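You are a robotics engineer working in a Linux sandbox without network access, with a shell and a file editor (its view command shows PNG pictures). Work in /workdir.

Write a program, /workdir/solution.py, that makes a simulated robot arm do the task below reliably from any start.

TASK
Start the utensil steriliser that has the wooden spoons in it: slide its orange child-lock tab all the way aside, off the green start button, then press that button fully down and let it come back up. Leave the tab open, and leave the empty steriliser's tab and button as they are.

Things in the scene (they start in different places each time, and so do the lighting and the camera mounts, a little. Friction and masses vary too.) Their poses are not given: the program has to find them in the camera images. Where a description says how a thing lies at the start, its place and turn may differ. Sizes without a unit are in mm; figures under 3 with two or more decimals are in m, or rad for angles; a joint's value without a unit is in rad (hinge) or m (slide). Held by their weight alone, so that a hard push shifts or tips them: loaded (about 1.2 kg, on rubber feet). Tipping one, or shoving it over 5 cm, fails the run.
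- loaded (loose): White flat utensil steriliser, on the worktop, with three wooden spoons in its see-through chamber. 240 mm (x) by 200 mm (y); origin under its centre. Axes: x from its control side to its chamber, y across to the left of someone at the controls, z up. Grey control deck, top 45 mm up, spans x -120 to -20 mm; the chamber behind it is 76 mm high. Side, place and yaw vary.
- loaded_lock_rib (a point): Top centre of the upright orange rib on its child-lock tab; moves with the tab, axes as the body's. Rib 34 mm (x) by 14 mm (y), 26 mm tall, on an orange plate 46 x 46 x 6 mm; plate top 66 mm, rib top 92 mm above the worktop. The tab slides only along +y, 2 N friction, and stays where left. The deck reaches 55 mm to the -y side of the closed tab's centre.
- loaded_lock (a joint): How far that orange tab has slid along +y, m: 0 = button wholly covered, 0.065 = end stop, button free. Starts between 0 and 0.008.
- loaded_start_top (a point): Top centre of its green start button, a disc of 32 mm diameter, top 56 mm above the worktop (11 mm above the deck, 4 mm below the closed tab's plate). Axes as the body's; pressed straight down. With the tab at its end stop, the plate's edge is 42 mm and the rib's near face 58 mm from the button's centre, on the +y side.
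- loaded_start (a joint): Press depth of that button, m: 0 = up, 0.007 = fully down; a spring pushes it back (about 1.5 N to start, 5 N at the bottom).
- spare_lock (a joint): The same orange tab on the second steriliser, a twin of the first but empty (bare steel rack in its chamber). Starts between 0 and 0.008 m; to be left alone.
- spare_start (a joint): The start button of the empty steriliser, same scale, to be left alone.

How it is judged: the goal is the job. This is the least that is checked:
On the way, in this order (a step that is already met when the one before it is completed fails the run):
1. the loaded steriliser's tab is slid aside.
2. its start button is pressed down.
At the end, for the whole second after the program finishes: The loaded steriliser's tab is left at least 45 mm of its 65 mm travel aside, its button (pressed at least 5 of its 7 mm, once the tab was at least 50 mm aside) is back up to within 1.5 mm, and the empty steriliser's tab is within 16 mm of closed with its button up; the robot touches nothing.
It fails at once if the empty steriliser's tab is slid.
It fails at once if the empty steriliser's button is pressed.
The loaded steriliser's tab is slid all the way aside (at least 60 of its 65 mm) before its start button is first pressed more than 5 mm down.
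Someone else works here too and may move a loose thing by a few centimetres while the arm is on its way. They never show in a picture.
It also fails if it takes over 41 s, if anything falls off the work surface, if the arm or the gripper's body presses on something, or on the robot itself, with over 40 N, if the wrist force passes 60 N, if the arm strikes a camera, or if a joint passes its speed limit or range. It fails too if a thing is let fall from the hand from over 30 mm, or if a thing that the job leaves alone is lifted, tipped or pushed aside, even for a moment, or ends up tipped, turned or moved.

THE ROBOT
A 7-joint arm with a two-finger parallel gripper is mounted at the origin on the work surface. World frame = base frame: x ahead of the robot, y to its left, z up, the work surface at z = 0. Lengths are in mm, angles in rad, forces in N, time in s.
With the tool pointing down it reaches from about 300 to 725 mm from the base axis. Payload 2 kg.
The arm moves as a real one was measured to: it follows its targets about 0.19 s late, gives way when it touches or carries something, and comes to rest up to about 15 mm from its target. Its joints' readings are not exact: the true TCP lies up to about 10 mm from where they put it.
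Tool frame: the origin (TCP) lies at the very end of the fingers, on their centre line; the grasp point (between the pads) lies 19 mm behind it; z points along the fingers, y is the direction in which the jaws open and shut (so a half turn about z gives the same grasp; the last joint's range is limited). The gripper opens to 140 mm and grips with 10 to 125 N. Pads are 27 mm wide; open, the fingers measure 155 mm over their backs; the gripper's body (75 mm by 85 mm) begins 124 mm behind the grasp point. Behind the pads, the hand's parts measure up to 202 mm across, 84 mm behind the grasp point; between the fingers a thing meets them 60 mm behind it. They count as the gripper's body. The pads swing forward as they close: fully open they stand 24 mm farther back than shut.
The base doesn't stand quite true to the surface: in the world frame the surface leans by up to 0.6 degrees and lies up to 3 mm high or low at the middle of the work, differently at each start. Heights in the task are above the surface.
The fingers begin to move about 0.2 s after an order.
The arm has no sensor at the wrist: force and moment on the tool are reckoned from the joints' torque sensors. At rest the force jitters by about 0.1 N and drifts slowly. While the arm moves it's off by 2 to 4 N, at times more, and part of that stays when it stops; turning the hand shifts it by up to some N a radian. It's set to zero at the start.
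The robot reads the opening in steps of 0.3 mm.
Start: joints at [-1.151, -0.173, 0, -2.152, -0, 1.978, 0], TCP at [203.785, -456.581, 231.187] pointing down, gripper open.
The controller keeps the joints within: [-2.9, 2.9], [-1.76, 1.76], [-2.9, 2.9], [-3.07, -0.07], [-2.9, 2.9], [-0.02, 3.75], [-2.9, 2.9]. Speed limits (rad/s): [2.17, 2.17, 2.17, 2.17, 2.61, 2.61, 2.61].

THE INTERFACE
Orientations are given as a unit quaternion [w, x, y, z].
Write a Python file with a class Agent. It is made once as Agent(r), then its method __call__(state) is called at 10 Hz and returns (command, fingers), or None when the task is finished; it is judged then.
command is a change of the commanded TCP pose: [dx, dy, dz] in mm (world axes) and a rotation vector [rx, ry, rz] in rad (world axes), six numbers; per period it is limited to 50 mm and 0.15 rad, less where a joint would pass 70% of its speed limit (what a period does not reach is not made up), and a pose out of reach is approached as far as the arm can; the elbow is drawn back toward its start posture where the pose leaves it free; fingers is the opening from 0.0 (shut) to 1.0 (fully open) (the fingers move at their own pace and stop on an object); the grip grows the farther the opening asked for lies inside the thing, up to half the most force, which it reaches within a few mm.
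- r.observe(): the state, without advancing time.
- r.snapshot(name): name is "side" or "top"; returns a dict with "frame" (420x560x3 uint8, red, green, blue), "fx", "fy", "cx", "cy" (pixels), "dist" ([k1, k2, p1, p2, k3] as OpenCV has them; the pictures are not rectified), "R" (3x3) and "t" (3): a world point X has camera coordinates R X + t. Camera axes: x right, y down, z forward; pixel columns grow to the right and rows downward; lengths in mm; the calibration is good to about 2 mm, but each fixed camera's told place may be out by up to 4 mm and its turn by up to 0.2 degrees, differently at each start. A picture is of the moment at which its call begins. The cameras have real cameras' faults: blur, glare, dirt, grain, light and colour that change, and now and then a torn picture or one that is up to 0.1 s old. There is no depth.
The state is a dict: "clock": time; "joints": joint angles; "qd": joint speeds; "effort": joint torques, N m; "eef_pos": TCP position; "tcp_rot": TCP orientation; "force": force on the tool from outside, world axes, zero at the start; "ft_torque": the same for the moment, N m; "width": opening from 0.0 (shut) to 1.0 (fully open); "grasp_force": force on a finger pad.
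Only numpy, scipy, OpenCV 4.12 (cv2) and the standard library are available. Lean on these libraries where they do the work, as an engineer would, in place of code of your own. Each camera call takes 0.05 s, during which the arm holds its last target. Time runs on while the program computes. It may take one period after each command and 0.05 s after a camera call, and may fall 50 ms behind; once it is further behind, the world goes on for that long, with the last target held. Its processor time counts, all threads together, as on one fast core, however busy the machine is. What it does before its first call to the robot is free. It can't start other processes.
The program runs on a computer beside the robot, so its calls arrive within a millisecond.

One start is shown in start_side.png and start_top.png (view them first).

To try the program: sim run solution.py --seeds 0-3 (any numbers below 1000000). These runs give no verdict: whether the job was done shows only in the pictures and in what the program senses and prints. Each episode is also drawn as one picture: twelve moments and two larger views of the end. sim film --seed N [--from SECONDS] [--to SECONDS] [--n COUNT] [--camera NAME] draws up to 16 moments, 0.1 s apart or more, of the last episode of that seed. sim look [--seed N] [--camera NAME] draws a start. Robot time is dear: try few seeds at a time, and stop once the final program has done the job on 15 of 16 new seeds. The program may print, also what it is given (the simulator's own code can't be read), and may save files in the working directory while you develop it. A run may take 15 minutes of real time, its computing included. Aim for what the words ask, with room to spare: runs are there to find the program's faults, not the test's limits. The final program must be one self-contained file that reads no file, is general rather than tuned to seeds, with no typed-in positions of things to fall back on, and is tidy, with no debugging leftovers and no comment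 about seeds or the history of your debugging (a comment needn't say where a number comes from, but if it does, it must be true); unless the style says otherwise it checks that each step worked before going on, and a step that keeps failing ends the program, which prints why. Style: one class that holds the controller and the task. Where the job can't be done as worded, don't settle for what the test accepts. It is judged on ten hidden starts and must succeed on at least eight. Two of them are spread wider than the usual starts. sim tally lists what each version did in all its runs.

View /workdir/start_side.png

View /workdir/start_top.png

```bash
cd /workdir; ls -la; sim --help; sim run --help; sim look --help; sim film --help; python3 -c "import cv2, scipy; print(cv2.__version__, scipy.__version__)"; nproc
```

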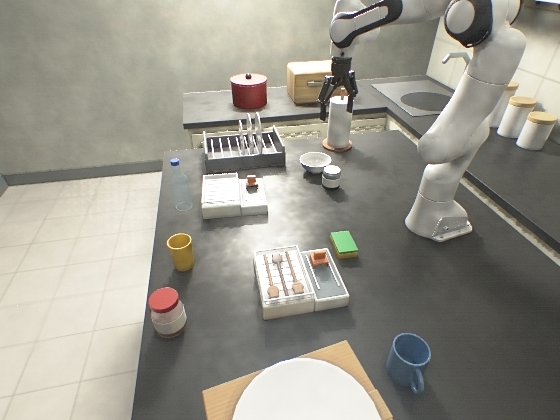

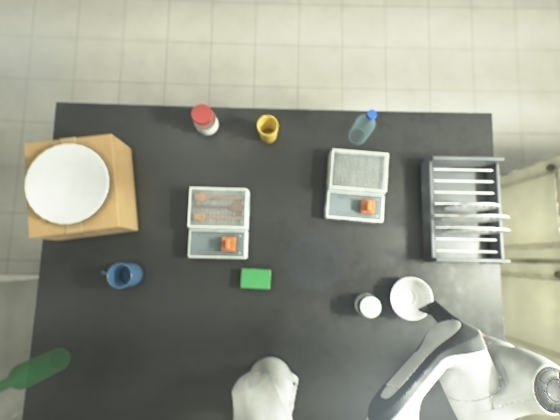

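```text
total 532
drwxr-xr-x  3 agent agent   4096 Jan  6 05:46 .
drwxr-xr-x 23 root  root    4096 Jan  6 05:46 ..
drwxr-xr-x  2 agent agent   4096 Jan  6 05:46 pics
-rw-r--r--  1 agent agent 316826 Jan  1  1970 start_side.png
-rw-r--r--  1 agent agent 209484 Jan  1  1970 start_top.png
usage: sim [-h] {run,look,film,tally} ...

positional arguments:
  {run,look,film,tally}

options:
  -h, --help            show this help message and exit
usage: sim run [-h] [--seeds SEEDS] [--film] program

positional arguments:
  program

options:
  -h, --help     show this help message and exit
  --seeds SEEDS
  --film
usage: sim look [-h] [--seed SEED] [--camera CAMERA]

options:
  -h, --help       show this help message and exit
  --seed SEED
  --camera CAMERA
usage: sim film [-h] [--seed SEED] [--from START] [--to STOP] [--n N]
                [--camera CAMERA]

options:
  -h, --help       show this help message and exit
  --seed SEED
  --from START
  --to STOP
  --n N
  --camera CAMERA
4.12.0 1.16.1
4
```

```bash
cd /workdir; for s in 0 1 2 3; do sim look --seed $s; done; sim look --seed 0 --camera top; ls -la pics; sim tally
```

```text
picture: /workdir/pics/look_1.png
picture: /workdir/pics/look_2.png
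picture: /workdir/pics/look_3.png
picture: /workdir/pics/look_4.png
picture: /workdir/pics/look_5.png
total 1372
drwxr-xr-x 2 agent agent   4096 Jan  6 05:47 .
drwxr-xr-x 3 agent agent   4096 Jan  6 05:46 ..
-rw-r--r-- 1 agent agent 284139 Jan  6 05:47 look_1.png
-rw-r--r-- 1 agent agent 288400 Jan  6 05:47 look_2.png
-rw-r--r-- 1 agent agent 261836 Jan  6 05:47 look_3.png
-rw-r--r-- 1 agent agent 333403 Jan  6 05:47 look_4.png
-rw-r--r-- 1 agent agent 217331 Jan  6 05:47 look_5.png
no runs yet
```

```bash
cd /workdir; mkdir -p data; cat > grab.py <<'E'
import numpy as np, pickle, os, glob
class Agent:
    def __init__(s, r): s.r=r
    def __call__(s, st):
        d={'state':st}
        for c in ('top','side'):
            d[c]=[s.r.snapshot(c) for _ in range(3)]
        n=len(glob.glob('/workdir/data/g*.pkl'))
        k=int(d['top'][0]['t'][0]*1000)
        pickle.dump(d,open('/workdir/data/g%02d_%d.pkl'%(n,k),'wb'))
        print(n,k)
        if n==0:
            print(st)
            for c in ('top','side'): print({k:v for k,v in d[c][0].items() if k!='frame'})
        return None
E
time sim run grab.py --seeds 0-11; ls data pics; sim tally
```

```text
seed 0: ran (1.6 s)
  peaks (forces smoothed over 0.04 s; joint_speed as a share of its limit): {'wrist_N': 0.07, 'joint_speed': 0.0}
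  printed:
    2 -30691
seed 1: ran (1.6 s)
  peaks (forces smoothed over 0.04 s; joint_speed as a share of its limit): {'wrist_N': 0.05, 'joint_speed': 0.0}
  printed:
    3 -11970
seed 2: ran (1.6 s)
  peaks (forces smoothed over 0.04 s; joint_speed as a share of its limit): {'wrist_N': 0.05, 'joint_speed': 0.0}
  printed:
    1 -42273
seed 3: ran (1.6 s)
  peaks (forces smoothed over 0.04 s; joint_speed as a share of its limit): {'wrist_N': 0.04, 'joint_speed': 0.0}
  printed:
    0 -18166
    {'clock': 0.0, 'joints': array([-1.15099867e+00, -1.72228005e-01,  3.51676219e-05, -2.15169691e+00,
            3.43515517e-06,  1.97842641e+00,  1.23114856e-06]), 'qd': array([ 0.0002253 ,  0.00043353, -0.00048579, -0.00240916,  0.00027593,
           -0.00260732, -0.00042262]), 'effort': array([-2.61614771e-01, -2.58809059e+01, -4.92036444e-01,  2.39404537e+01,
            6.39624154e-01,  2.57161633e+00,  1.97121913e-02]), 'eef_pos': array([ 203.77151337, -456.50572796,  230.61371037]), 'tcp_rot': array([-2.82478147e-04,  8.38929248e-01, -5.44240245e-01, -4.38073379e-04]), 'force': array([0., 0., 0.]), 'ft_torque': array([-0.00185114, -0.00257342, -0.0039352 ]), 'grasp_force': 0.0, 'width': 0.9993642857142857}
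    {'fx': 347.6375, 'fy': 347.6375, 'cx': 282.3, 'cy': 216.23749999999998, 'dist': array([0.0292, 0.    , 0.    , 0.    , 0.    ]), 'R': array([[ 0.02335683, -0.99965928, -0.0116528 ],
           [-0.99410617, -0.02198963, -0.10615735],
           [ 0.10586493,  0.01406362, -0.99428106]]), 't': array([ -18.16625712,  528.18981899, 1188.05942163])}
    {'fx': 349.5625, 'fy': 349.5625, 'cx': 280.90000000000003, 'cy': 217.375, 'dist': array([0.0338, 0.    , 0.    , 0.    , 0.    ]), 'R': array([[-0.98417667,  0.17717428, -0.00235799],
           [ 0.10861505,  0.59271918, -0.79805184],
           [-0.13999664, -0.78568012, -0.60258418]]), 't': array([ 526.94992343,   40.98693603, 1254.07828369])}
seed 4: ran (1.6 s)
  peaks (forces smoothed over 0.04 s; joint_speed as a share of its limit): {'wrist_N': 0.05, 'joint_speed': 0.0}
  printed:
    4 -18652
seed 5: ran (1.6 s)
  peaks (forces smoothed over 0.04 s; joint_speed as a share of its limit): {'wrist_N': 0.07, 'joint_speed': 0.0}
  printed:
    7 -23912
seed 6: ran (1.6 s)
  peaks (forces smoothed over 0.04 s; joint_speed as a share of its limit): {'wrist_N': 0.08, 'joint_speed': 0.0}
  printed:
    5 -39346
seed 7: ran (1.6 s)
  peaks (forces smoothed over 0.04 s; joint_speed as a share of its limit): {'wrist_N': 0.06, 'joint_speed': 0.0}
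  printed:
    6 -23201
seed 8: ran (1.6 s)
  peaks (forces smoothed over 0.04 s; joint_speed as a share of its limit): {'wrist_N': 0.06, 'joint_speed': 0.0}
  printed:
    8 -56558
seed 9: ran (1.6 s)
  peaks (forces smoothed over 0.04 s; joint_speed as a share of its limit): {'wrist_N': 0.07, 'joint_speed': 0.0}
  printed:
    9 -12909
seed 10: ran (1.6 s)
  peaks (forces smoothed over 0.04 s; joint_speed as a share of its limit): {'wrist_N': 0.07, 'joint_speed': 0.0}
  printed:
    10 -49604
seed 11: ran (1.6 s)
  peaks (forces smoothed over 0.04 s; joint_speed as a share of its limit): {'wrist_N': 0.05, 'joint_speed': 0.0}
  printed:
    11 -7755
12 run
data:
g00_-18166.pkl
g01_-42273.pkl
g02_-30691.pkl
g03_-11970.pkl
g04_-18652.pkl
g05_-39346.pkl
g06_-23201.pkl
g07_-23912.pkl
g08_-56558.pkl
g09_-12909.pkl
g10_-49604.pkl
g11_-7755.pkl

pics:
look_1.png
look_2.png
look_3.png
look_4.png
look_5.png
version 1, grab.py: 12 runs, on seeds 0-11; peak wrist force 0 N, highest fall 0 mm, largest shift of a thing to be left alone 0 mm
The program as it stands hasn't run.

real	0m22.898s
user	0m0.039s
sys	0m0.016s
```

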